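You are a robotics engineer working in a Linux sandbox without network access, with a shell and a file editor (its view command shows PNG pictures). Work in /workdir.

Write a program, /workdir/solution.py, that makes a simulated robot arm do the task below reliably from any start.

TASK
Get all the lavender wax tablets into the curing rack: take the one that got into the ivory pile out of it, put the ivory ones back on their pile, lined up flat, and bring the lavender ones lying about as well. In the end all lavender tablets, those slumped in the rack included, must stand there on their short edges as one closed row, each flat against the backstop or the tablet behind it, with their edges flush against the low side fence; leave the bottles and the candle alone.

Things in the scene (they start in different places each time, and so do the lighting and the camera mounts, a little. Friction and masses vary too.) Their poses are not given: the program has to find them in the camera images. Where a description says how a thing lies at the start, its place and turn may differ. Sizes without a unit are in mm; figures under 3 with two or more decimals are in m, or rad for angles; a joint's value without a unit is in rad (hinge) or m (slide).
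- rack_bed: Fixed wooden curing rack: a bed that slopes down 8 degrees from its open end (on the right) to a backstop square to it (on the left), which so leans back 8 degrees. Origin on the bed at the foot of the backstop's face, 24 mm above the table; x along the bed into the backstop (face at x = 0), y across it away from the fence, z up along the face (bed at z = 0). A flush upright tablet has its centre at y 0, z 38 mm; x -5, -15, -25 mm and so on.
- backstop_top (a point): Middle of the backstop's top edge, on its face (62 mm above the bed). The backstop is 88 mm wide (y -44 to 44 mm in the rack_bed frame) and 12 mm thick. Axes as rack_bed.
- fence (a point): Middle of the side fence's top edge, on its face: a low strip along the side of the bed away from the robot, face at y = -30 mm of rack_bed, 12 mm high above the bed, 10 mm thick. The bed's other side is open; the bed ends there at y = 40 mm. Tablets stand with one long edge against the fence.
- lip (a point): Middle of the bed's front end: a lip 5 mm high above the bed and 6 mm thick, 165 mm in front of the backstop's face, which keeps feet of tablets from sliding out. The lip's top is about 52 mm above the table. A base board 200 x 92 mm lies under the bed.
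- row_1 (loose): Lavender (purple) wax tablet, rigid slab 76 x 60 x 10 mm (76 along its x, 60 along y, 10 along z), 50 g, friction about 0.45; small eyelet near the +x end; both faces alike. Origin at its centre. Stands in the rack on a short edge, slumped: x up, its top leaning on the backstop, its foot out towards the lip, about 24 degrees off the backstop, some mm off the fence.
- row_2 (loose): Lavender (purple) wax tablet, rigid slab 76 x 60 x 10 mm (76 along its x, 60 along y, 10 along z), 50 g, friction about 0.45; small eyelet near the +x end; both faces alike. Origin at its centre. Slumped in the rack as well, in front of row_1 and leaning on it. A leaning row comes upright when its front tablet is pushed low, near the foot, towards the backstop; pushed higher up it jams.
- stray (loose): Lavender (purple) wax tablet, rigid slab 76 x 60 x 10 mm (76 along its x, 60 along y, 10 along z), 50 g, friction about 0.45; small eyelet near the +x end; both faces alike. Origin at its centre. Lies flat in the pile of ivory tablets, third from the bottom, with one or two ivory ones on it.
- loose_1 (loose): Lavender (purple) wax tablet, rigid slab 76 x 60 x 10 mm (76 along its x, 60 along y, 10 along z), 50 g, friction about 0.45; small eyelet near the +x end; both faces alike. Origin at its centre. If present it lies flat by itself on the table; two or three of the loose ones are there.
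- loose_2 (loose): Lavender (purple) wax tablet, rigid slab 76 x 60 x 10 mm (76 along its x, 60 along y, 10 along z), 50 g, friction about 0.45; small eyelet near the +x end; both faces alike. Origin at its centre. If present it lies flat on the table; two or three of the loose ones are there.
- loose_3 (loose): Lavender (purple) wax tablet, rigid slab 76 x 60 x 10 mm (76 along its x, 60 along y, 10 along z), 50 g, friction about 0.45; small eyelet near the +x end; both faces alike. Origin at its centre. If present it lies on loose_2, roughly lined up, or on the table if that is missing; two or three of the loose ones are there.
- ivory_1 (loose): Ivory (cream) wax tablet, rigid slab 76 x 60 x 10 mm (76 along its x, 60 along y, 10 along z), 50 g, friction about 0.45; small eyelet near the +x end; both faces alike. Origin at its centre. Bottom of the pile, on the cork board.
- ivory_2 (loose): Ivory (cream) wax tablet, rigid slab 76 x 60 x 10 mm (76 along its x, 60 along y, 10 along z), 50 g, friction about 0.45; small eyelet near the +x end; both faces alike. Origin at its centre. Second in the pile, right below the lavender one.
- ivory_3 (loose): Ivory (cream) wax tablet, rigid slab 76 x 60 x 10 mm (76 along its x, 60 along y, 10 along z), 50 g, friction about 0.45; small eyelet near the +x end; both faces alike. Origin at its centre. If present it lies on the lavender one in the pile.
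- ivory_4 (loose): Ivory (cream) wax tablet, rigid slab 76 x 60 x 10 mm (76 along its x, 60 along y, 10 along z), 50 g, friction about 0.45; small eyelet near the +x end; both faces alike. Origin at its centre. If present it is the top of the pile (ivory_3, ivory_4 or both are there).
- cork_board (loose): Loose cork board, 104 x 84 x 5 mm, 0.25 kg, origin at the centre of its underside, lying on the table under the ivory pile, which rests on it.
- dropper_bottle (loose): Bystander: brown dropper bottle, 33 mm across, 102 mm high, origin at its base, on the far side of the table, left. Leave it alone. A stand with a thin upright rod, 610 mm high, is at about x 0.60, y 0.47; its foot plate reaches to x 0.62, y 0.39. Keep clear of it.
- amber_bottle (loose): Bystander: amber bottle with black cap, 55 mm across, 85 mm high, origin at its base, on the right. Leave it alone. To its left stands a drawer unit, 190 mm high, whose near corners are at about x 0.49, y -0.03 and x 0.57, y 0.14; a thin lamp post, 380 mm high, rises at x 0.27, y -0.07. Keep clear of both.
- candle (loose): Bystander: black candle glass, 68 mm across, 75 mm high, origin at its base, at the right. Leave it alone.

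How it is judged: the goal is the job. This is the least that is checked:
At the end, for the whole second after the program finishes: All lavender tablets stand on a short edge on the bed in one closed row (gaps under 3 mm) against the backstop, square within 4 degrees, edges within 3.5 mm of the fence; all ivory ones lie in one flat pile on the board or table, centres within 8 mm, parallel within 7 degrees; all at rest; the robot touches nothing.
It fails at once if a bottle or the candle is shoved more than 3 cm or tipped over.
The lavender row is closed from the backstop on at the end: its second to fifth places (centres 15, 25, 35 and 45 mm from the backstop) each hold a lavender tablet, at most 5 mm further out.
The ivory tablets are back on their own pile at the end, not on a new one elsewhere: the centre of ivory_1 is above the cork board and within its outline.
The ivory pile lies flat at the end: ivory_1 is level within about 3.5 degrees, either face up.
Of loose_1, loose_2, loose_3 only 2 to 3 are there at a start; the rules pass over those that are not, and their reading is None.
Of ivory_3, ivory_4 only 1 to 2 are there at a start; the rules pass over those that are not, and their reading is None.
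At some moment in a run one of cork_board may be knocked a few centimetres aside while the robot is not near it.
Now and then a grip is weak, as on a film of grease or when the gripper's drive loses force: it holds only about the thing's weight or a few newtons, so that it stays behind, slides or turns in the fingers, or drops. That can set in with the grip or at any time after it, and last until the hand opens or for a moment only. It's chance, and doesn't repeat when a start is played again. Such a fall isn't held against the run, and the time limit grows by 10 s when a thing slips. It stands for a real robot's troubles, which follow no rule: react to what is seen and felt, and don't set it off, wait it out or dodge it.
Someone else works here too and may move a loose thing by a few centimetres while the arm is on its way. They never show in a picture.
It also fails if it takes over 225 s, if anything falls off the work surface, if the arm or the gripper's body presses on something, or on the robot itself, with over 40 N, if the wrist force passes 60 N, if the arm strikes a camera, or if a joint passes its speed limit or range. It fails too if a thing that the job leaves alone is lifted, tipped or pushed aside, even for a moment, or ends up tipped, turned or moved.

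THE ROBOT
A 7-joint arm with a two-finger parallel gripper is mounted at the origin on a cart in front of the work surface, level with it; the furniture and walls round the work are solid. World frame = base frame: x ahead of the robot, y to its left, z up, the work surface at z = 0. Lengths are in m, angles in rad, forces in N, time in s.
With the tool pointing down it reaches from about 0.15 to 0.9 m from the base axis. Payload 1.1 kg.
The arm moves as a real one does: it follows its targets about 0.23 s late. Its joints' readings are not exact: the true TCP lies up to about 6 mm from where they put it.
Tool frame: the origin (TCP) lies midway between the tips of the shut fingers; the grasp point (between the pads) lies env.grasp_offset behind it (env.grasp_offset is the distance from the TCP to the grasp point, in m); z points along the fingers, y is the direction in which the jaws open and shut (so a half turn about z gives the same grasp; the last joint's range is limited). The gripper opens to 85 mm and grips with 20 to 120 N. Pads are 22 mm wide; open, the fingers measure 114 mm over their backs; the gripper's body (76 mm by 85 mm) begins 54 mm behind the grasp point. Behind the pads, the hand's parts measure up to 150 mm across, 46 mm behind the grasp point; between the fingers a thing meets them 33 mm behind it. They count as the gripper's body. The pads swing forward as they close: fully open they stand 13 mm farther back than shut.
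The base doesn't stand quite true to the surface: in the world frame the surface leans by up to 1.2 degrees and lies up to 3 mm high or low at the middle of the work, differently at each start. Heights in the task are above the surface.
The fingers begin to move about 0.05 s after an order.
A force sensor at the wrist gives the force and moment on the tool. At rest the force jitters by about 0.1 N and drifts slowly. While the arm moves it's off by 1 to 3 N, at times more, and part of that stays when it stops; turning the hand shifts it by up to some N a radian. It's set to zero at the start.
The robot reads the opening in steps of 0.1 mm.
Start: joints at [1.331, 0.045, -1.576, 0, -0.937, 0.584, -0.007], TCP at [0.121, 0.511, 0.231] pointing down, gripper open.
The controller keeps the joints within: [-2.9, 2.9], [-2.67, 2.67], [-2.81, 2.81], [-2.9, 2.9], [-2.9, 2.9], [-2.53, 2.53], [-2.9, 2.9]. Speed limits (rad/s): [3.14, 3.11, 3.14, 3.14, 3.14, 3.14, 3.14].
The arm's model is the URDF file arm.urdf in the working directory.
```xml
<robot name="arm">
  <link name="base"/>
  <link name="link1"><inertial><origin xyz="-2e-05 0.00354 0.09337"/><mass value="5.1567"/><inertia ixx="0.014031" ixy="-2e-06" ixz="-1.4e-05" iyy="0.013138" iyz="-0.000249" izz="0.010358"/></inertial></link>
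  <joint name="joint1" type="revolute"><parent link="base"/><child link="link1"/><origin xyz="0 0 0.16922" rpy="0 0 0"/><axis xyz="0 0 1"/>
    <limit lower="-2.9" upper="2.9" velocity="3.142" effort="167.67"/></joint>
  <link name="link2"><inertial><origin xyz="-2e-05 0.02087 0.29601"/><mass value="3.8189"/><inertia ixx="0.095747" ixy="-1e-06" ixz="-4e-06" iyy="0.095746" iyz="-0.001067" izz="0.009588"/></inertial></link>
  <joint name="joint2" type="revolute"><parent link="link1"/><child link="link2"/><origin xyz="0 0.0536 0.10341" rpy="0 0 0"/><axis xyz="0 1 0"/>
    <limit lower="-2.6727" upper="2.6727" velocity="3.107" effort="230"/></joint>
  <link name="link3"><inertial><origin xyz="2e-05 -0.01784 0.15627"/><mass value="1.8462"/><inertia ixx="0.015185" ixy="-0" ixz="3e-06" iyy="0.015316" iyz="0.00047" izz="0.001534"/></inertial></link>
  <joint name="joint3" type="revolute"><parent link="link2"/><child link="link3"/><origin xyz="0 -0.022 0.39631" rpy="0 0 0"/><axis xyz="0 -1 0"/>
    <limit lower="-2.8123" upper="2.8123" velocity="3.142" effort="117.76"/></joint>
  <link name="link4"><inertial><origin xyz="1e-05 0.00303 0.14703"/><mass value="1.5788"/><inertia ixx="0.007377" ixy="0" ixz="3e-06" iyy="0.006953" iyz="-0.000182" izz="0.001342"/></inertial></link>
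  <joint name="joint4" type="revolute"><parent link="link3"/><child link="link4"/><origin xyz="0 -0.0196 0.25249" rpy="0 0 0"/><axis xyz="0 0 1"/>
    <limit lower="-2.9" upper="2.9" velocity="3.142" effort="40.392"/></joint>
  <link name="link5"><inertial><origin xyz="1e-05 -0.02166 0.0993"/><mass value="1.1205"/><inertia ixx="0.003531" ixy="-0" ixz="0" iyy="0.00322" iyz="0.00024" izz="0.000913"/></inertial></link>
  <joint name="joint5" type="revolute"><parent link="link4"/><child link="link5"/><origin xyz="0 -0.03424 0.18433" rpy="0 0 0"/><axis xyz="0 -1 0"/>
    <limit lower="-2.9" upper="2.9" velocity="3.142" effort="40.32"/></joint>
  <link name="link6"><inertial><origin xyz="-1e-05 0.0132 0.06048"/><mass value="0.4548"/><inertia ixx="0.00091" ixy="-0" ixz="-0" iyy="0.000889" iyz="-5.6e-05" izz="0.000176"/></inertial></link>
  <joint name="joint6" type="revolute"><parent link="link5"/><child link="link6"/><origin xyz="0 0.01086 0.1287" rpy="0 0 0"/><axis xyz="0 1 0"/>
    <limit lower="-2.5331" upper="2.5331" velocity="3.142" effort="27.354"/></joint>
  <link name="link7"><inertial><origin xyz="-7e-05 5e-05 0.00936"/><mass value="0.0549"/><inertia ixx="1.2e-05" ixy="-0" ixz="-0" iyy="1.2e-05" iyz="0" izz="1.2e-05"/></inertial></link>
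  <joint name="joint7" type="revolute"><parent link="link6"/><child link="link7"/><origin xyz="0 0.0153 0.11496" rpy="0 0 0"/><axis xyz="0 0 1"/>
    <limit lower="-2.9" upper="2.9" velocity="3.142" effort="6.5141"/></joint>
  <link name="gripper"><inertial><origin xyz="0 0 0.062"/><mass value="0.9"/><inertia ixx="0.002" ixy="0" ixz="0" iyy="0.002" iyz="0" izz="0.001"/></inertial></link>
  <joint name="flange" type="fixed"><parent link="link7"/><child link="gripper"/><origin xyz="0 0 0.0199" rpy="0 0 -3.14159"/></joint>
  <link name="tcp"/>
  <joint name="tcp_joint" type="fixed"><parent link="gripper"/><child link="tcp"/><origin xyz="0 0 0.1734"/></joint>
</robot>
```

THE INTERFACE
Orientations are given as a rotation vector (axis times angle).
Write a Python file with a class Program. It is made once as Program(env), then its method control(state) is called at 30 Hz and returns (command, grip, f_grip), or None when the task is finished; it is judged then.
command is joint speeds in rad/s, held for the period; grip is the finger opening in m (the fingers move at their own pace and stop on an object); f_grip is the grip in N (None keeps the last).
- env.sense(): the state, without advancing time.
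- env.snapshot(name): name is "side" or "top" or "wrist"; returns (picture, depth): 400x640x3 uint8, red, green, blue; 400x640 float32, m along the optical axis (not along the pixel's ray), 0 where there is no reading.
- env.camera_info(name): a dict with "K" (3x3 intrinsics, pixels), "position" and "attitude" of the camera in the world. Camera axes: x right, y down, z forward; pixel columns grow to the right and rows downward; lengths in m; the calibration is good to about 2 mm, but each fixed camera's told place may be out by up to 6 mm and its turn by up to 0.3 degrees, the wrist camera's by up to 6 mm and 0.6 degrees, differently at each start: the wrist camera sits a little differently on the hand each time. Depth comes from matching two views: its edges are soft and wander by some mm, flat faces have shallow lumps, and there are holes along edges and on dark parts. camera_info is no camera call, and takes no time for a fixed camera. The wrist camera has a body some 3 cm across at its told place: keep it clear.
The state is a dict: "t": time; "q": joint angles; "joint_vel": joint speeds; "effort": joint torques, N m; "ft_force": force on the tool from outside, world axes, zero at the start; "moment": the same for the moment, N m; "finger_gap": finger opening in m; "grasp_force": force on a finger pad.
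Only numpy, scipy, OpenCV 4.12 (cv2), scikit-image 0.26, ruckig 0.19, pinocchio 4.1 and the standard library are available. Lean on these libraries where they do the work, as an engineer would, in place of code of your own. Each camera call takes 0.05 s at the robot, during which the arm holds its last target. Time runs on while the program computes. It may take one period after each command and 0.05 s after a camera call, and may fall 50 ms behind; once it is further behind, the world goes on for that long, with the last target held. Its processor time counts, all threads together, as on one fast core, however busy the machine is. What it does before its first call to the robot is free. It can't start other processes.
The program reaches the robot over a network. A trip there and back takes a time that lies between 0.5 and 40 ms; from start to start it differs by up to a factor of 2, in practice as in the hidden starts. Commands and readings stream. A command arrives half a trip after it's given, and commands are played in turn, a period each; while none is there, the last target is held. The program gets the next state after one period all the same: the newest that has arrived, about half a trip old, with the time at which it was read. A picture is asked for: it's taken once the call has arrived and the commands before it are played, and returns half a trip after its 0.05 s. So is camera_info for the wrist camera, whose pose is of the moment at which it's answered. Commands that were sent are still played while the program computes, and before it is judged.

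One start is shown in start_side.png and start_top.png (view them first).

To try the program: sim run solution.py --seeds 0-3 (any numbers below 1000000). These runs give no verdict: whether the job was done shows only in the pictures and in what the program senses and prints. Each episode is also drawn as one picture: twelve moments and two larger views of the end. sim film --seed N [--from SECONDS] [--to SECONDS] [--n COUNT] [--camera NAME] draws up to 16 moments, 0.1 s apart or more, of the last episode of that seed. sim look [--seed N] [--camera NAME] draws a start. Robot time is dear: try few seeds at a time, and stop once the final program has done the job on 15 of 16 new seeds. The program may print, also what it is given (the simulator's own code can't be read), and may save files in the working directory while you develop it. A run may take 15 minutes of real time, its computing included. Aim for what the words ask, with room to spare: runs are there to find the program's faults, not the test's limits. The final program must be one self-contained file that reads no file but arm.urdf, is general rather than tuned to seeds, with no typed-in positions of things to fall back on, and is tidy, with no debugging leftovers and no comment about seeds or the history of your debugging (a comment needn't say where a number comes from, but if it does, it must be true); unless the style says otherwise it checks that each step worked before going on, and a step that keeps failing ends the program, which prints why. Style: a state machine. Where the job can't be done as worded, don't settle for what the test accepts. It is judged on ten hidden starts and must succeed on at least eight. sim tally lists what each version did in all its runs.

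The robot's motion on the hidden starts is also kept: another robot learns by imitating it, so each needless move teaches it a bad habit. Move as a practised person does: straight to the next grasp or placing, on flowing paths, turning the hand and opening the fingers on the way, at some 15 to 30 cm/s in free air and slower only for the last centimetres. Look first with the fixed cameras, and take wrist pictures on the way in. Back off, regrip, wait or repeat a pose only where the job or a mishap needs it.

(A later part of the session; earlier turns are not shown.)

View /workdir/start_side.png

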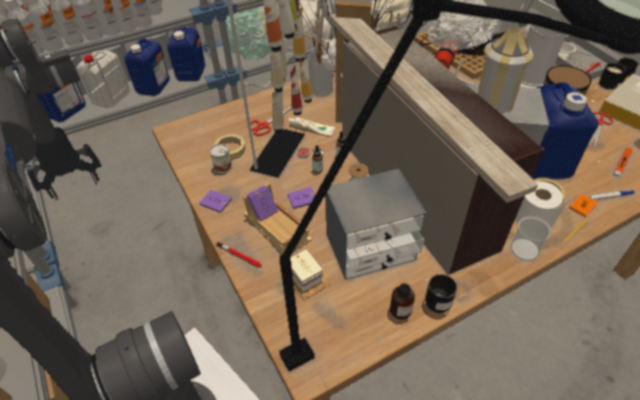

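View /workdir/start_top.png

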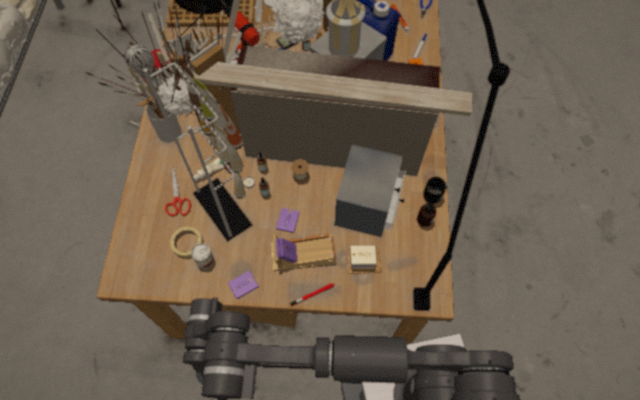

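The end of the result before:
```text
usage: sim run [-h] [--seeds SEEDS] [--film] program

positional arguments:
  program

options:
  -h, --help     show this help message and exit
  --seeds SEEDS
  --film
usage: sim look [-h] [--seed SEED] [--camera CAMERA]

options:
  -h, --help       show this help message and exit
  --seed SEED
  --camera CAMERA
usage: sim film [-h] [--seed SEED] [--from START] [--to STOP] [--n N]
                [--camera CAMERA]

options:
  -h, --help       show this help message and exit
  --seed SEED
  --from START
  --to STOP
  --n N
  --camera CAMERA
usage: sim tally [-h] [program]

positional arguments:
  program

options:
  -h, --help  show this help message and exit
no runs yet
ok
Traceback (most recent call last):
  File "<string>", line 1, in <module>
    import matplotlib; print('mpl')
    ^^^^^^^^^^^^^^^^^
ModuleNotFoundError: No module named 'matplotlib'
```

```bash
cd /workdir; mkdir -p dev data; cat > dev/probe0.py <<'E'
import numpy as np, pickle, time, os
class Program:
    def __init__(s, env):
        s.env=env
        d={}
        print([a for a in dir(env) if not a.startswith('_')], env.grasp_offset)
        st=env.sense(); print(st)
        for n in ('top','side','wrist'):
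            d[n]=env.snapshot(n)+(env.camera_info(n),)
            print(n,d[n][2], env.sense()['t'])
        d['st']=st
        k=0
        while os.path.exists(f'data/p0_{k}.pkl'): k+=1
        pickle.dump(d,open(f'data/p0_{k}.pkl','wb'))
    def control(s,st): return None
E
time sim run dev/probe0.py --seeds 0-1; ls data pics
```

```text
seed 0: ran (1.45 s)
  peaks (forces smoothed over 0.04 s; joint_speed as a share of its limit): {'wrist_N': 0.05, 'joint_speed': 0.0}
  printed:
    ['Unreachable', 'camera_info', 'grasp_offset', 'sense', 'snapshot'] 0.0187
    {'t': 0.0, 'q': array([ 1.33049820e+00,  4.52014075e-02, -1.57651275e+00,  7.89776194e-05,
           -9.36933533e-01,  5.84387288e-01, -7.49417579e-03]), 'joint_vel': array([-1.04509402e-03, -4.88794156e-04, -8.37484483e-04, -2.39580646e-04,
            2.53615421e-04,  1.50977023e-03,  9.02626788e-05]), 'effort': array([ -0.08188741, -29.61281871,  26.78590202,  -0.70071065,
             1.47829157,   0.03219118,   0.03390567]), 'ft_force': array([0., 0., 0.]), 'moment': array([-0.00374321, -0.00242125, -0.00563038]), 'grasp_force': 0.0, 'finger_gap': 0.08541}
    top {'K': array([[528.07543708,   0.        , 324.37168539],
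           [  0.        , 528.07543708, 207.62130614],
           [  0.        ,   0.        ,   1.        ]]), 'position': array([-0.11520722,  0.32107848,  1.57145844]), 'attitude': array([-1.75826501,  2.18978273, -0.49888004])} 0.05
    side {'K': array([[494.16591084,   0.        , 321.60391989],
           [  0.        , 494.16591084, 201.31780571],
           [  0.        ,   0.        ,   1.        ]]), 'position': array([-0.03904262, -0.50495116,  1.03468201]), 'attitude': array([-2.22449656,  0.9311943 , -0.33704587])} 0.1
    wrist {'K': array([[310.04323739,   0.        , 318.61834667],
           [  0.        , 310.04323739, 199.0324254 ],
           [  0.        ,   0.        ,   1.        ]]), 'position': array([0.14359107, 0.58960224, 0.37202932]), 'attitude': array([ 2.80152567, -0.32743534, -0.05206747])} 0.15
seed 1: ran (1.46 s)
  peaks (forces smoothed over 0.04 s; joint_speed as a share of its limit): {'wrist_N': 0.05, 'joint_speed': 0.0}
  printed:
    ['Unreachable', 'camera_info', 'grasp_offset', 'sense', 'snapshot'] 0.0187
    {'t': 0.0, 'q': array([ 1.33050998e+00,  4.51982971e-02, -1.57651917e+00,  8.17867250e-05,
           -9.36938002e-01,  5.84402270e-01, -7.50174074e-03]), 'joint_vel': array([-1.03968285e-03, -7.48366446e-05,  1.36371750e-03,  9.60103917e-04,
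            6.03149936e-04,  9.26808826e-04,  3.94972530e-04]), 'effort': array([-4.18126813e-01, -2.25618861e+01,  2.68874634e+01, -7.12649970e-01,
            1.58034269e+00,  1.48326648e-02,  3.33674692e-02]), 'ft_force': array([0., 0., 0.]), 'moment': array([ 0.00555612, -0.01271214,  0.00376102]), 'grasp_force': 0.0, 'finger_gap': 0.08541}
    top {'K': array([[528.07543708,   0.        , 324.37168539],
           [  0.        , 528.07543708, 207.62130614],
           [  0.        ,   0.        ,   1.        ]]), 'position': array([-0.09001161,  0.3295858 ,  1.57333794]), 'attitude': array([-1.7280449 ,  2.25350609, -0.47976796])} 0.05
    side {'K': array([[494.16591084,   0.        , 321.60391989],
           [  0.        , 494.16591084, 201.31780571],
           [  0.        ,   0.        ,   1.        ]]), 'position': array([-0.00412759, -0.48723176,  1.07289793]), 'attitude': array([-2.27922644,  0.9331681 , -0.31992707])} 0.1
    wrist {'K': array([[310.04323739,   0.        , 318.61834667],
           [  0.        , 310.04323739, 199.0324254 ],
           [  0.        ,   0.        ,   1.        ]]), 'position': array([0.14357824, 0.58960293, 0.37203369]), 'attitude': array([ 2.80152167, -0.32742214, -0.0520759 ])} 0.1583
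2 run
data:
p0_0.pkl
p0_1.pkl

pics:

real	0m16.359s
user	0m0.055s
sys	0m0.025s
```

```bash
cd /workdir; cat > dev/u.py <<'E'
import numpy as np, pickle, cv2
from scipy.spatial.transform import Rotation as Rot
np.set_printoptions(precision=4,suppress=True,linewidth=150)
def cloud(img,dep,info):
    K=info['K'];R=Rot.from_rotvec(info['attitude']).as_matrix()
    v,u=np.mgrid[:400,:640]
    P=np.stack([(u-K[0,2])/K[0,0]*dep,(v-K[1,2])/K[1,1]*dep,dep],-1)
    return P@R.T+info['position']
def cm(z,lo,hi,valid=None):
    c=cv2.applyColorMap(np.clip((z-lo)/(hi-lo)*255,0,255).astype(np.uint8),cv2.COLORMAP_TURBO)
    if valid is not None:c[~valid]=0
    return c
E
cat > dev/v0.py <<'E'
from u import *
import pinocchio as pin
rows=[]
for k in (0,1):
    d=pickle.load(open(f'data/p0_{k}.pkl','rb'))
    img,dep,info=d['top'];P=cloud(img,dep,info)
    s=np.s_[170:320,160:440]
    rows.append(np.hstack([cv2.resize(img[s][...,::-1],None,fx=3,fy=3,interpolation=cv2.INTER_CUBIC),cv2.resize(cm(P[...,2],-.02,.1,dep>0)[s],None,fx=3,fy=3,interpolation=0)]))
    for uv in [(243,285),(288,220),(286,250),(363,257),(332,250),(272,255),(422,298),(203,257)]: print(uv,P[uv[1],uv[0]])
cv2.imwrite('pics/a.png',np.vstack(rows))
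img,dep,info=d['wrist']
cv2.imwrite('pics/b.png',np.hstack([img[...,::-1],cm(dep,0,1.2,dep>0)]))
m=pin.buildModelFromUrdf('arm.urdf');da=m.createData();pin.framesForwardKinematics(m,da,d['st']['q']);T=da.oMf[m.getFrameId('tcp')]
print(T);print(T.rotation.T@(info['position']-T.translation));print(T.rotation.T@Rot.from_rotvec(info['attitude']).as_matrix())
for i in range(1,8):print(i,da.oMi[i].translation)
E
python dev/v0.py; sim look --seed 2; sim look --seed 3 --camera wrist;sim look --seed 3 --camera foo
```

View /workdir/pics/a.png

View /workdir/pics/b.png

```text
(243, 285) [0.4258 0.4699 0.017 ]
(288, 220) [0.6138 0.2949 0.0112]
(286, 250) [0.5008 0.3204 0.0401]
(363, 257) [ 0.4413  0.0864 -0.0019]
(332, 250) [0.485  0.1772 0.0001]
(272, 255) [0.4952 0.3658 0.0369]
(422, 298) [ 0.267  -0.0511  0.0216]
(203, 257) [0.5205 0.5701 0.0715]
(243, 285) [0.4112 0.4632 0.0021]
(288, 220) [0.5833 0.2803 0.0078]
(286, 250) [0.4748 0.3103 0.0366]
(363, 257) [0.3936 0.0866 0.0295]
(332, 250) [0.449  0.1702 0.0045]
(272, 255) [0.4495 0.3546 0.0933]
(422, 298) [ 0.23   -0.0519  0.0044]
(203, 257) [0.5068 0.5569 0.0674]
  R =
    0.230694     0.973026 -0.000428001
    0.973025    -0.230695  -0.00140355
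 -0.00146443 -9.26651e-05    -0.999999
  p = 0.120994 0.510426 0.230596

[ 0.082   0.0037 -0.1416]
[[ 0.0002 -0.9489 -0.3157]
 [ 1.     -0.0001  0.001 ]
 [-0.0009 -0.3157  0.9489]]
1 [0.     0.     0.1692]
2 [-0.0521  0.0128  0.2726]
3 [-0.0264  0.0249  0.6685]
4 [0.0526 0.2652 0.6557]
5 [0.1297 0.4358 0.6463]
6 [0.136  0.5072 0.5389]
7 [0.1211 0.5107 0.4239]
picture: /workdir/pics/look_1.png
picture: /workdir/pics/look_2.png
refused: cameras: side, top, wrist
```

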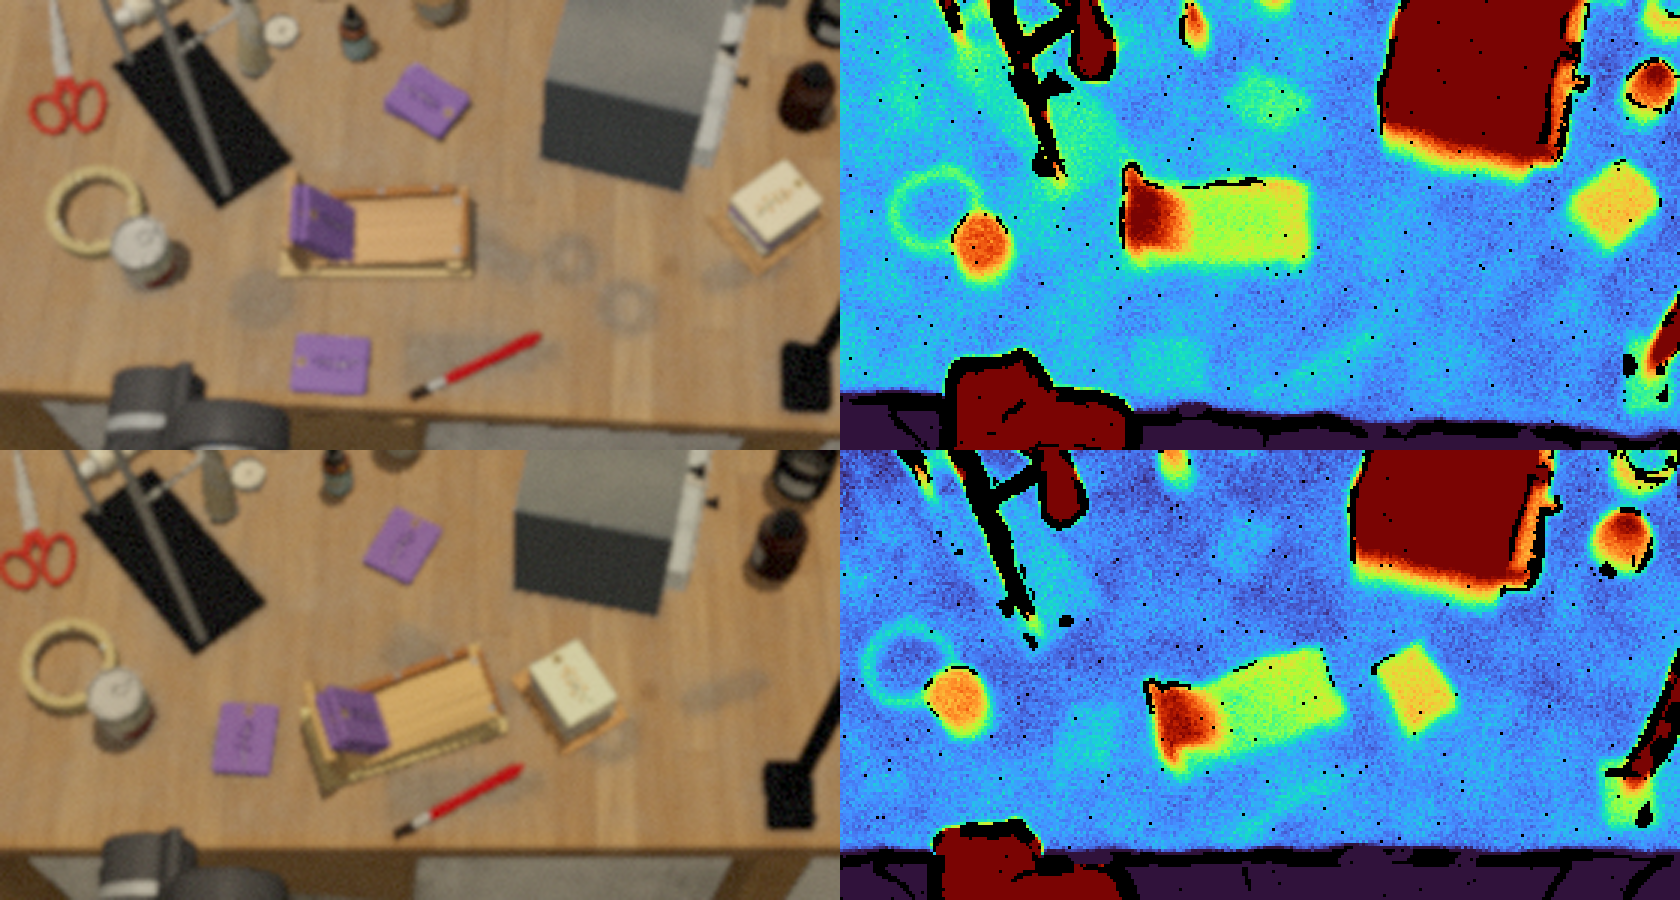

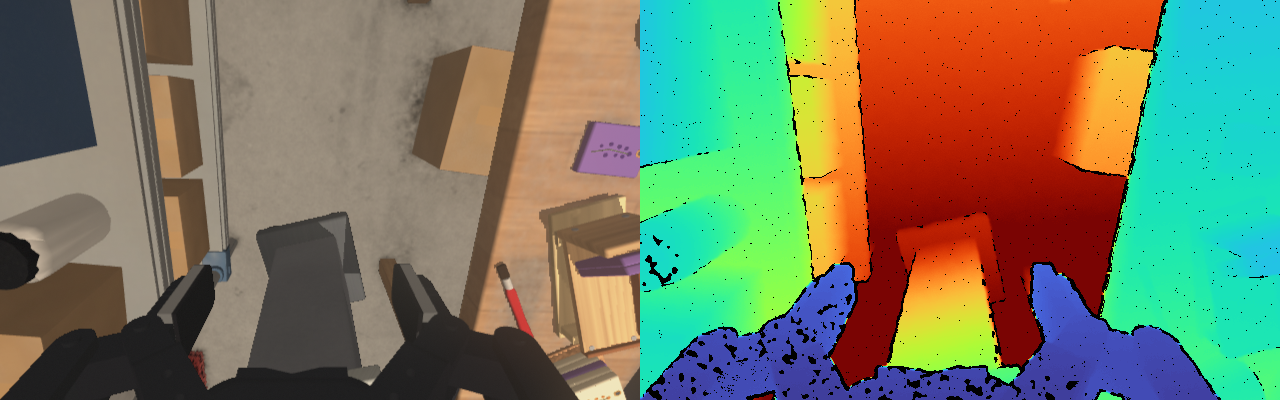

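```bash
cd /workdir; for s in $(seq 2 21); do sim look --seed $s --camera top; done > /tmp/l.txt; python - <<'E'
import cv2,numpy as np
fs=[l.split()[-1] for l in open('/tmp/l.txt')]
ims=[cv2.imread(f) for f in fs];print(ims[0].shape)
ims=[cv2.resize(i[160:320,170:450],None,fx=1.6,fy=1.6,interpolation=cv2.INTER_CUBIC) for i in ims]
cv2.imwrite('pics/a.png',np.vstack([np.hstack(ims[i:i+4]) for i in range(0,20,4)]))
E
```

View /workdir/pics/a.png

```text
(400, 640, 3)
```

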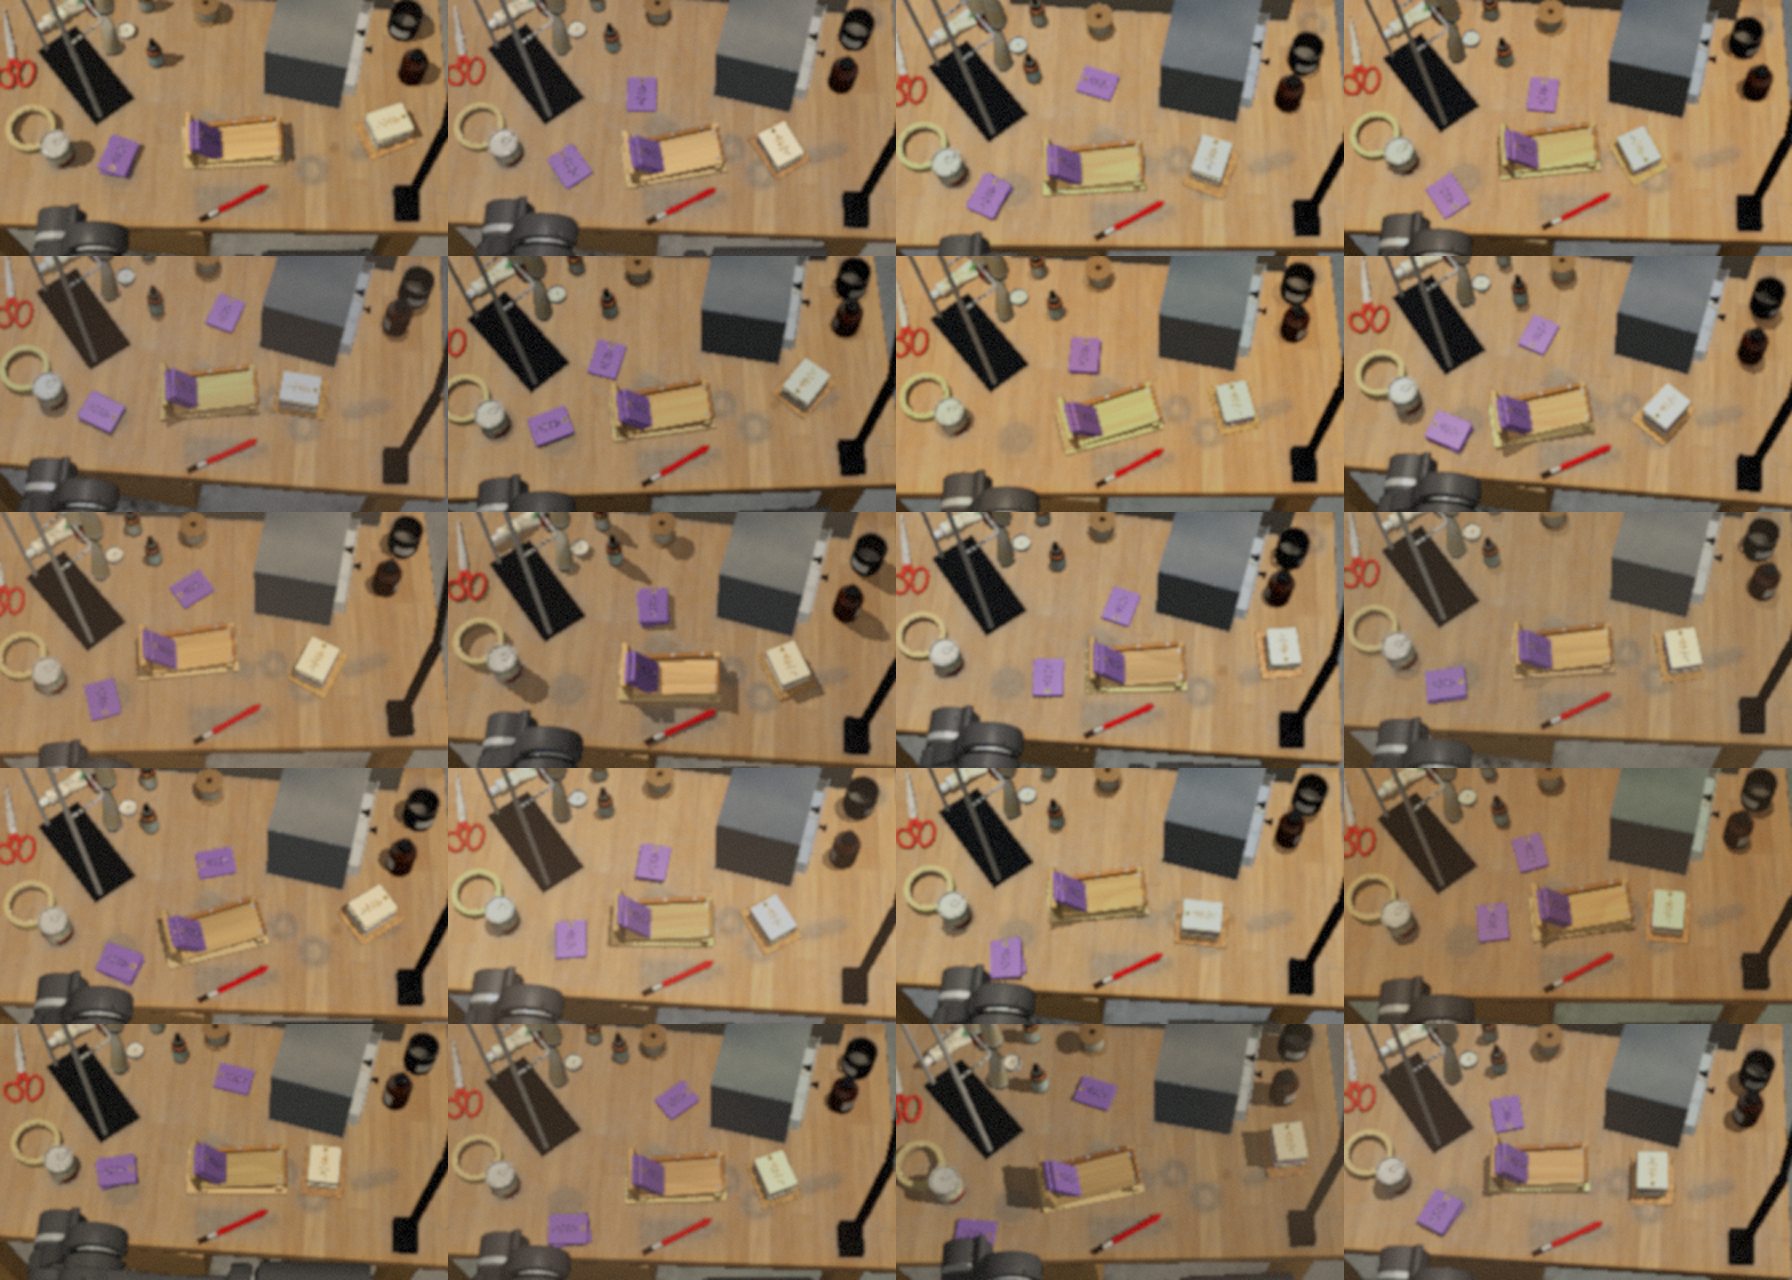

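```bash
cd /workdir; cat > dev/v1.py <<'E'
from u import *
for k in (0,1):
    d=pickle.load(open(f'data/p0_{k}.pkl','rb'))
    img,dep,info=d['top'];P=cloud(img,dep,info)
    for x,y in ([(425,100),(330,365),(325,220),(775,195),(470,230),(290,230),(560,370)] if k==0 else [(400,545-450),(245,738-450),(350,720-450),(572,682-450),(495,690-450),(320,735-450)]):
        u,v=160+x//3,170+y//3; print(k,(x,y),np.median(P[v-1:v+2,u-1:u+2].reshape(-1,3),0),img[v,u])
    # ortho height map
    H=np.full((500,600),-1.);C=np.zeros((500,600,3),np.uint8)
    for n in('side','top'):
        img,dep,info=d[n];P=cloud(img,dep,info)[dep>0];c=img[dep>0]
        o=np.argsort(P[:,2]);P=P[o];c=c[o]
        for dx in (0,1):
          for dy in (0,1):
            i=((1.0-P[:,0])/.002).astype(int)+dx;j=((.9-P[:,1])/.002).astype(int)+dy;ok=(i>=0)&(i<500)&(j>=0)&(j<600)
            up=ok.copy();up[ok]=P[ok,2]>H[i[ok],j[ok]]
            H[i[up],j[up]]=P[up,2];C[i[up],j[up]]=c[up]
    if k==0:
        o=np.hstack([C[...,::-1],cm(H,0,.8,H>-.5)])
        for x in range(0,500,50): cv2.putText(o,f'{1-x*.002:.1f}',(600,x+4),0,.4,(255,255,255))
        for y in range(0,600,50): cv2.putText(o,f'{.9-y*.002:.1f}',(590+y,495),0,.4,(255,255,255))
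        cv2.imwrite('pics/a.png',cv2.resize(o,None,fx=1.5,fy=1.5))
E
python dev/v1.py
```

View /workdir/pics/a.png

```text
0 (425, 100) [0.6583 0.2421 0.0236] [122  94 136]
0 (330, 365) [0.3898 0.3925 0.016 ] [132 103 145]
0 (325, 220) [0.5171 0.3696 0.085 ] [82 62 93]
0 (775, 195) [ 0.453  -0.089   0.0548] [201 180 136]
0 (470, 230) [0.4981 0.2258 0.0277] [112  82  52]
0 (290, 230) [0.5124 0.4063 0.0925] [159 121 127]
0 (560, 370) [0.3371 0.1667 0.0028] [163 134  97]
1 (400, 95) [0.6469 0.2488 0.0039] [127  98 130]
1 (245, 288) [0.4682 0.4563 0.0134] [123  91 126]
1 (350, 270) [0.4316 0.3466 0.0939] [112  79 118]
1 (572, 232) [0.4272 0.1195 0.0535] [197 180 133]
1 (495, 240) [0.4472 0.1933 0.0262] [149 112  78]
1 (320, 285) [0.4327 0.3792 0.0679] [177 140  81]
```

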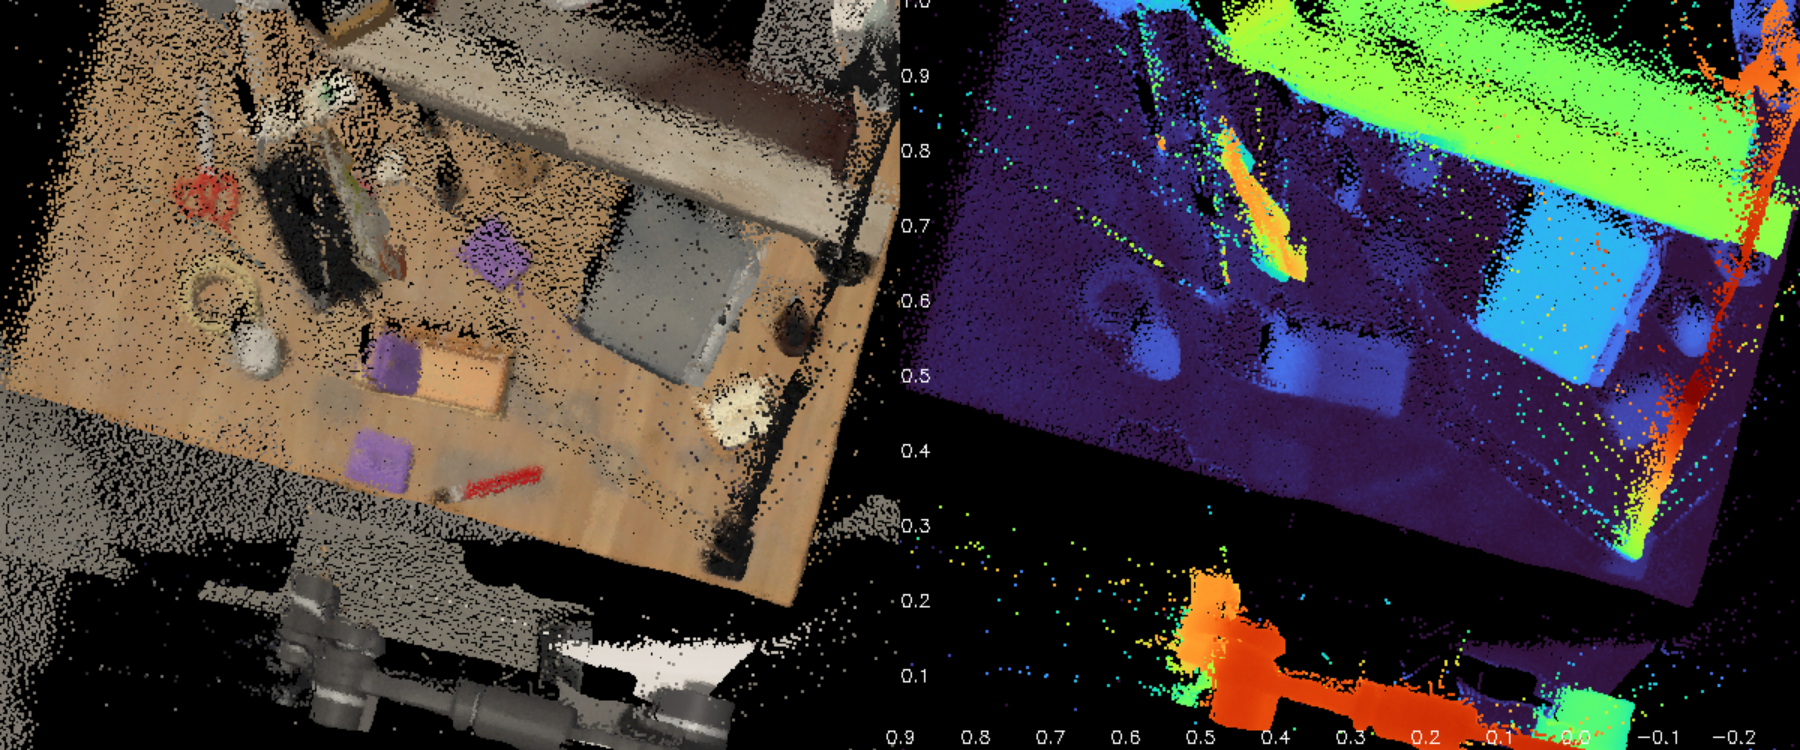

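```bash
cd /workdir; cat > dev/v2.py <<'E'
from u import *
import pinocchio as pin
m=pin.buildModelFromUrdf('arm.urdf');da=m.createData()
def proj(P,c,a,b,dd,s=700,o=(0.3,1.1),size=(800,900)):
    im=np.full(size+(3,),255,np.uint8);od=np.argsort(-(P@dd));P=P[od];c=c[od]
    u=((P@a+o[0])*s).astype(int);v=((o[1]-P@b)*s).astype(int);ok=(u>=0)&(u<size[1]-1)&(v>=0)&(v<size[0]-1)
    for dx in(0,1):
        for dy in(0,1): im[v[ok]+dx,u[ok]+dy]=c[ok][:,::-1]
    for g in np.arange(-1,1.2,.1):
        cv2.putText(im,f'{g:.1f}',(int((g+o[0])*s)-8,12),0,.4,(0,0,255));cv2.putText(im,f'{g:.1f}',(0,int((o[1]-g)*s)+4),0,.4,(0,0,255))
    return im
Ps=[];cs=[]
for k in (0,):
    d=pickle.load(open(f'data/p0_{k}.pkl','rb'))
    for n in('side','top'):
        img,dep,info=d[n];P=cloud(img,dep,info);ok=(dep>0)&(P[...,2]>-.02)&(P[...,0]<.95)&(P[...,1]>-.4)&(P[...,1]<.8);Ps.append(P[ok]);cs.append(img[ok])
P=np.vstack(Ps);c=np.vstack(cs);X,Y,Z=np.eye(3)
a=proj(P,c,X,Z,Y);b=proj(P[P[:,0]>.24],c[P[:,0]>.24],-Y,Z,X,o=(.8,1.1))
cv2.imwrite('pics/a.png',np.hstack([a,b]))
pin.framesForwardKinematics(m,da,d['st']['q'])
r=(P[:,0]<.26)&(P[:,2]>.1)
e=np.array([np.cos(1.3305),np.sin(1.3305),0]);f=np.cross(Z,e)
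a=proj(P[r],c[r],e,f,-Z,s=1100,o=(.2,.3),size=(800,900));b=proj(P[r],c[r],e,Z,f,s=1100,o=(.2,.8),size=(800,900))
for i in range(1,8):
    p=da.oMi[i].translation
    cv2.circle(a,(int((p@e+.2)*1100),int((.3-p@f)*1100)),4,(0,255,0),-1);cv2.circle(b,(int((p@e+.2)*1100),int((.8-p@Z)*1100)),4,(0,255,0),-1)
cv2.imwrite('pics/b.png',np.hstack([a,b]))
o=[]
for n in ('side','top'):
    img,dep,info=d[n];o.append(np.hstack([img[...,::-1],cm(cloud(img,dep,info)[...,2],0,1,dep>0)]))
cv2.imwrite('pics/c.png',cv2.resize(np.vstack(o),None,fx=1.4,fy=1.4,interpolation=0))
E
python dev/v2.py
```

View /workdir/pics/a.png

View /workdir/pics/b.png

View /workdir/pics/c.png

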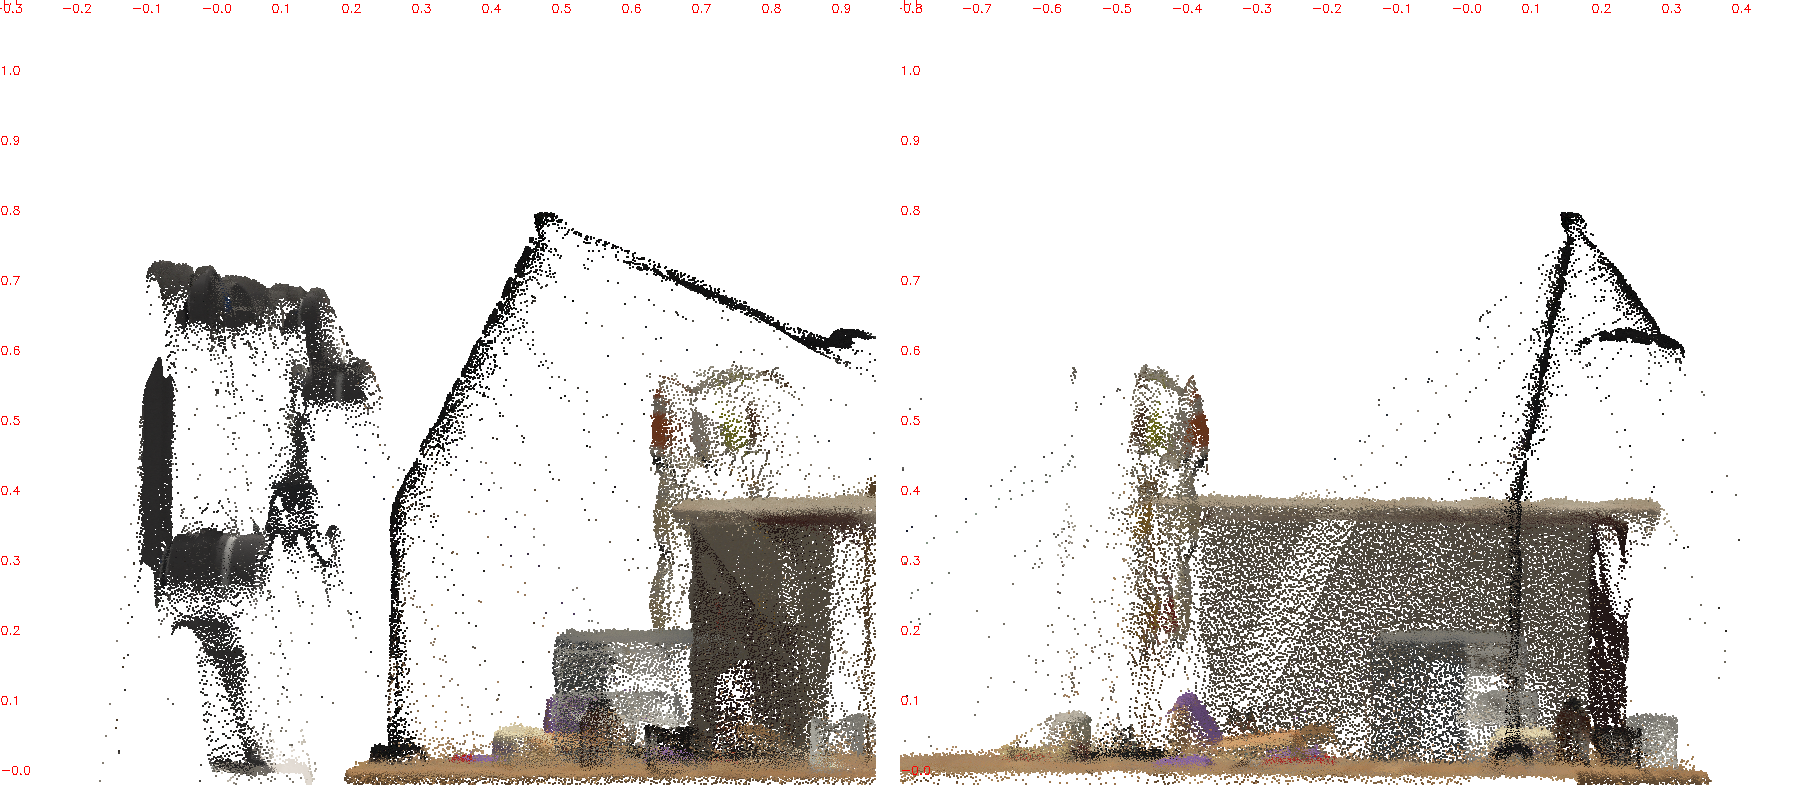

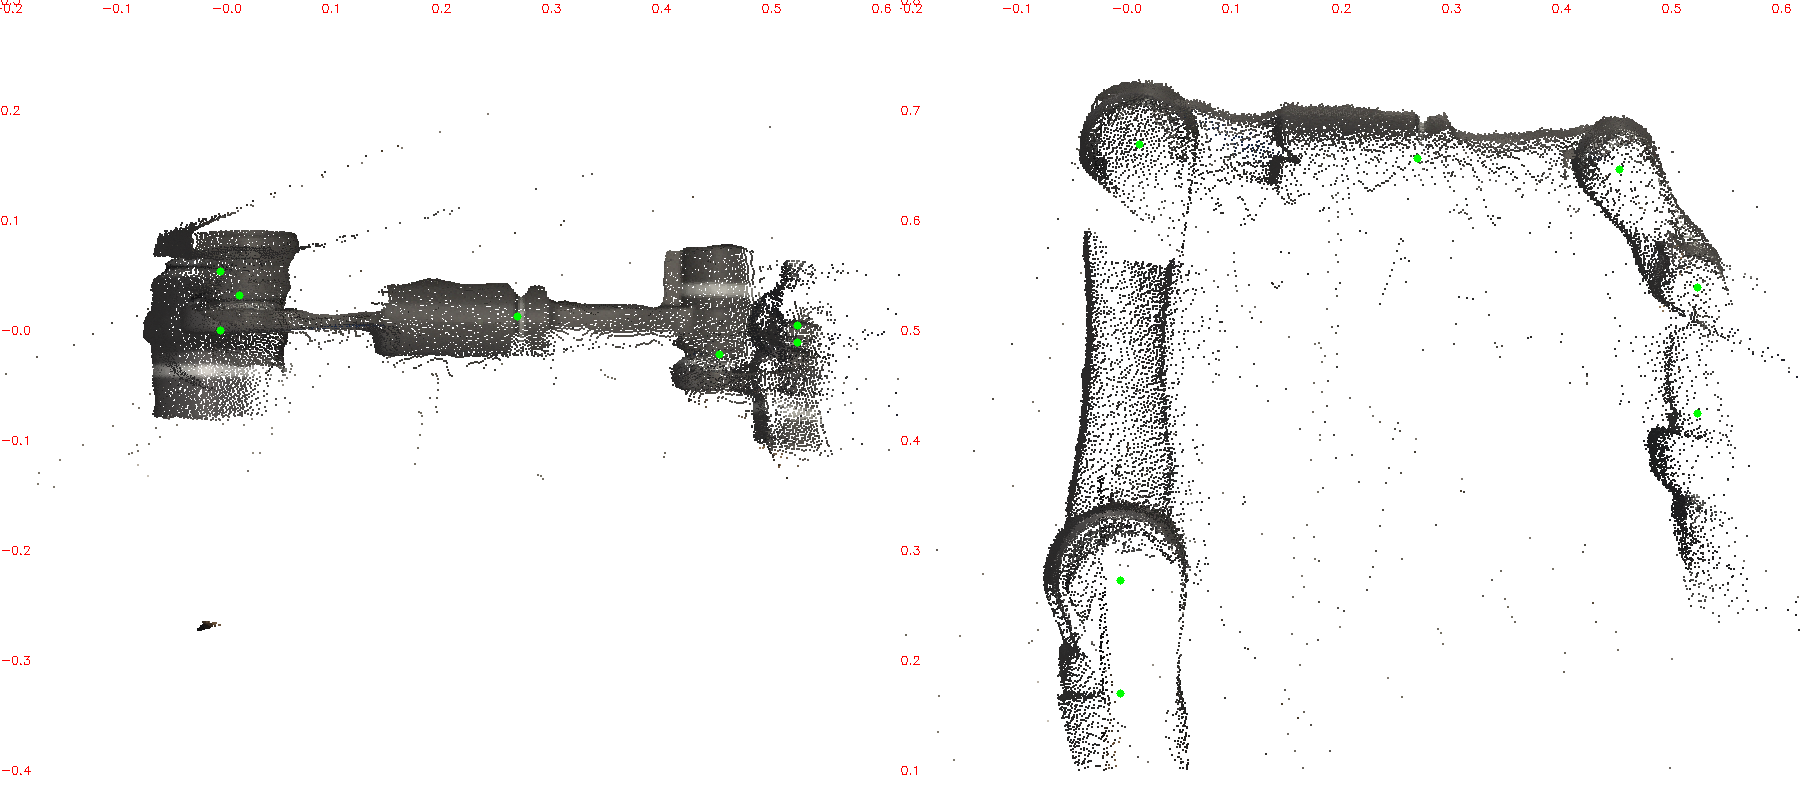

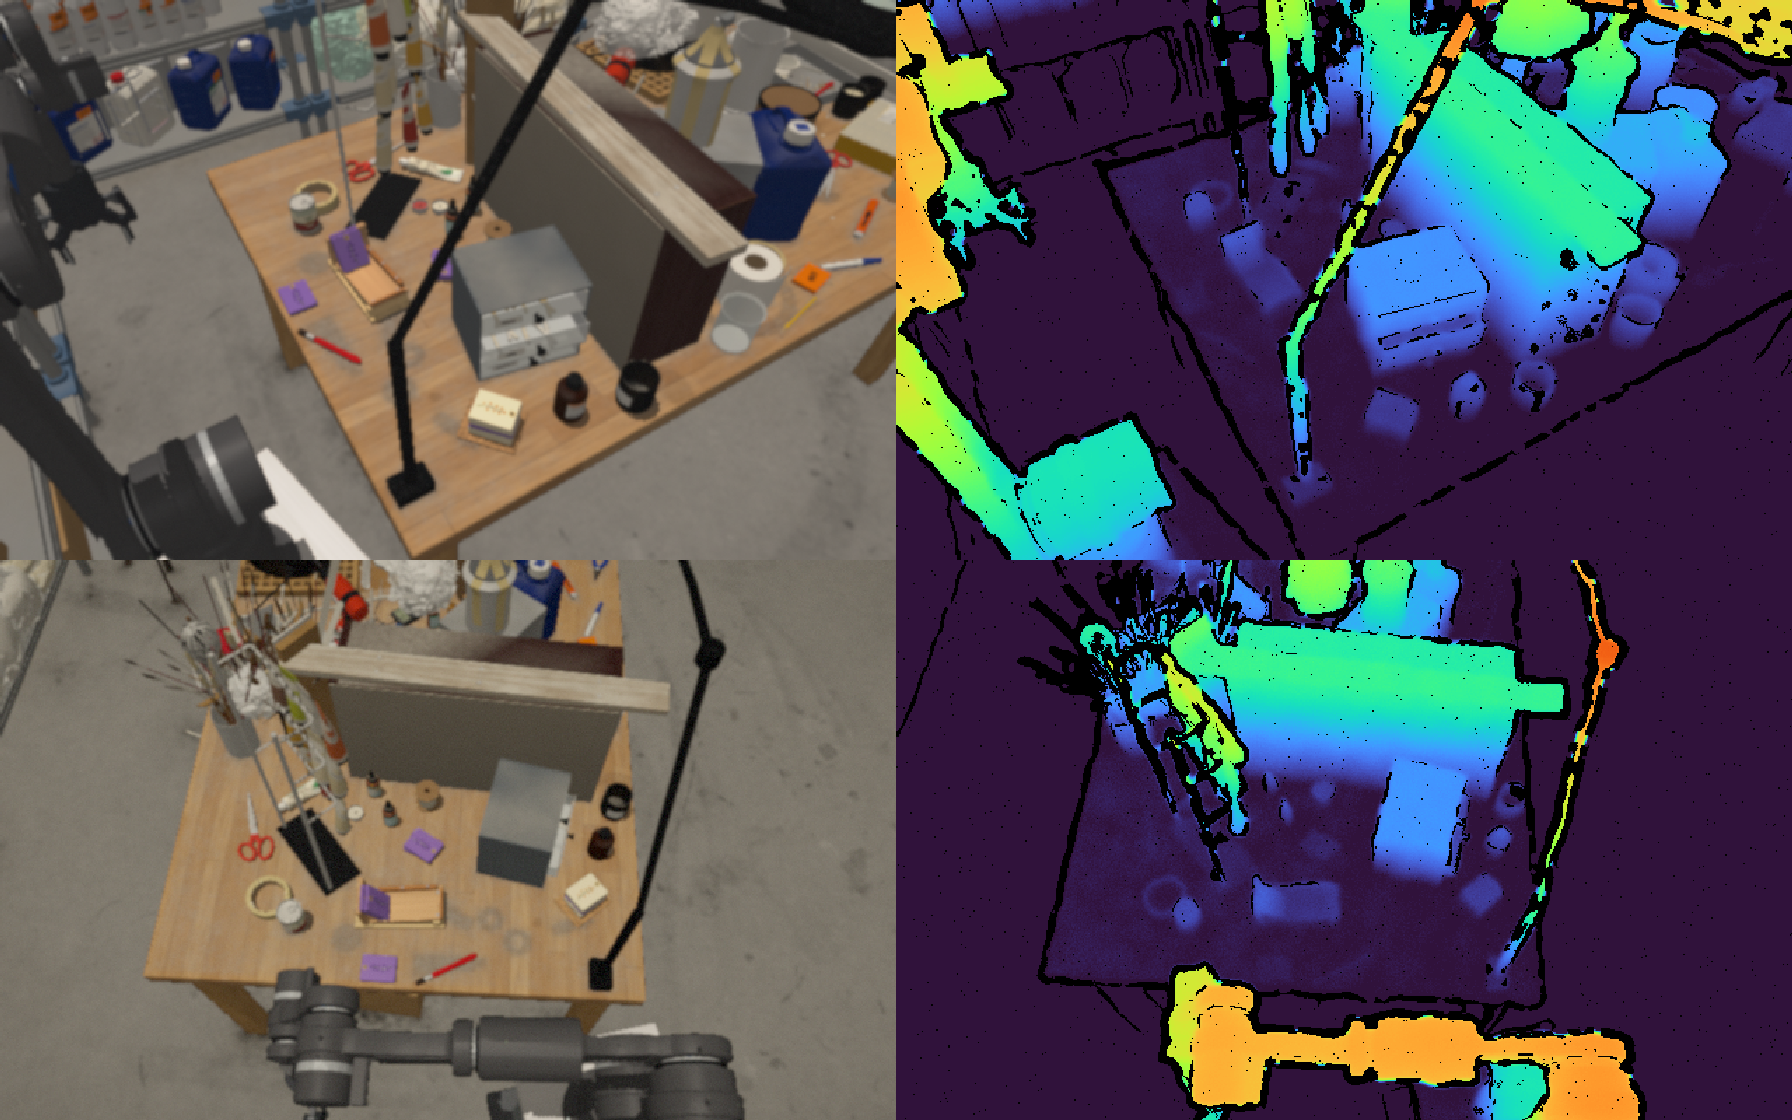

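```bash
cd /workdir; cat > dev/probe1.py <<'E'
import numpy as np, pickle, time, os, pinocchio as pin
from scipy.spatial.transform import Rotation as Rot
DT=1/30
def Rtool(az,al):
    f=np.array([np.cos(az),np.sin(az),0]);n=np.array([0,0,1.])
    z=-n*np.cos(al)+f*np.sin(al);x=n*np.sin(al)+f*np.cos(al)
    return np.c_[x,np.cross(z,x),z]
class Program:
    def __init__(s, env):
        s.env=env;s.m=pin.buildModelFromUrdf('arm.urdf');s.d=s.m.createData();s.f=s.m.getFrameId('tcp')
        s.st=env.sense();s.qc=s.st['q'].copy();s.g=.085;s.log=[];s.pics=[];s.gen=s.run();s.tag=''
    def ik(s,p,R,q):
        q=q.copy()
        for i in range(100):
            J=pin.computeFrameJacobian(s.m,s.d,q,s.f,pin.LOCAL_WORLD_ALIGNED);pin.framesForwardKinematics(s.m,s.d,q);T=s.d.oMf[s.f]
            e=np.r_[p-T.translation,pin.log3(R@T.rotation.T)]
            dq=J.T@np.linalg.solve(J@J.T+1e-4*np.eye(6),e);q+=dq*min(1,.1/max(1e-9,abs(dq).max()))
        return q
    def go(s,p,R,T=None):
        q1=s.ik(np.array(p),R,s.qc);q0=s.qc.copy();print(np.round(q1,2));T=T or max(1.2,abs(q1-q0).max()*1.5);n=int(T*30)
        for i in range(1,n+1):
            u=i/n;yield q0+(q1-q0)*(3*u*u-2*u**3)
    def wait(s,T):
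        for i in range(int(T*30)): yield s.qc.copy()
    def snap(s,tag,n='wrist'):
        a=s.env.sense();im,d=s.env.snapshot(n);b=s.env.sense();info=s.env.camera_info(n);c=s.env.sense()
        s.pics.append(dict(tag=tag,img=im,dep=d,info=info,a=a,b=b,c=c,last=s.st))
    def run(s):
        s.snap('start');s.snap('start2')
        yield from s.go([.42,.44,.13],Rtool(0,.5));yield from s.wait(.7);s.snap('loose_hi')
        yield from s.go([.445,.456,.05],Rtool(0,.7));yield from s.wait(.7);s.snap('loose_lo')
        yield from s.go([.38,.40,.2],Rtool(0,.3))
        yield from s.go([.42,.25,.2],Rtool(-1.57,-.3));yield from s.wait(.7);s.snap('rack_hi')
        yield from s.go([.435,.26,.12],Rtool(-1.6,-.65));yield from s.wait(.7);s.snap('rack_lo')
        for g in (.06,.03,0,.085):
            s.g=g;yield from s.wait(.9);s.snap(f'gap{g}')
        yield from s.go([.38,.2,.2],Rtool(-.8,0))
        for i,q in enumerate(s.go([.38,.11,.13],Rtool(0,.5),1.6)):
            yield q
            if i in (24,32,40):s.snap(f'mv{i}')
        yield from s.wait(.7);s.snap('pile');s.snap('top','top');s.snap('side','side')
        s.g=.06
        yield from s.go([.31,.07,.10],Rtool(0,0))
        yield from s.go([.31,.07,.012],Rtool(0,0));yield from s.wait(.7);s.snap('table')
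        f0=s.st['ft_force'];z=.012;s.tag='touch'
        while z>-.02 and (s.st['ft_force']-f0)[2]<6:
            z-=.005*DT;yield s.ik(np.array([.31,.07,z]),Rtool(0,0),s.qc)
        yield from s.wait(1.);s.snap('touch');s.tag=''
        yield from s.go([.31,.07,.05],Rtool(0,0));yield from s.wait(.5)
        pickle.dump((s.log,s.pics),open('data/p1.pkl','wb'))
    def control(s,st):
        s.st=st
        try:q=next(s.gen)
        except StopIteration:return None
        v=(q-s.qc)/DT;s.qc=q;s.log.append(dict(st,qc=q,g=s.g,tag=s.tag));return v,s.g,40
E
sed -i 's/range(100)/range(40)/' dev/probe1.py; time sim run dev/probe1.py --seeds 1
```

```text
seed 1: ran (28.16 s, 0.06 s of it while the program computed)
  peaks (forces smoothed over 0.04 s; joint_speed as a share of its limit): {'wrist_N': 24.86, 'joint_speed': 0.3}
  printed:
    [ 1.09  0.12 -1.83 -0.53 -0.74  0.27  1.34]
    [ 1.18  0.3  -1.94 -0.92 -0.66  0.18  1.8 ]
    [ 0.99 -0.02 -1.75 -0.26 -0.86  0.39  1.05]
    [ 0.29 -0.12 -1.83  0.29 -0.93  0.42  1.8 ]
    [ 0.01 -0.   -2.04  0.71 -0.85  0.33  1.31]
    [ 0.48 -0.17 -1.83  0.   -0.99  0.49  1.28]
    [ 0.55 -0.62 -2.39 -0.31 -0.91  0.05  0.67]
    [ 0.21 -0.36 -2.19  0.   -1.05  0.27  0.21]
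    [ 0.21 -0.21 -2.29  0.   -0.91  0.15  0.21]
    [ 0.21 -0.28 -2.25 -0.   -0.97  0.2   0.21]
seed 1 drawn, picture: /workdir/pics/film_3_1.png
1 run

real	1m5.884s
user	0m0.035s
sys	0m0.020s
```

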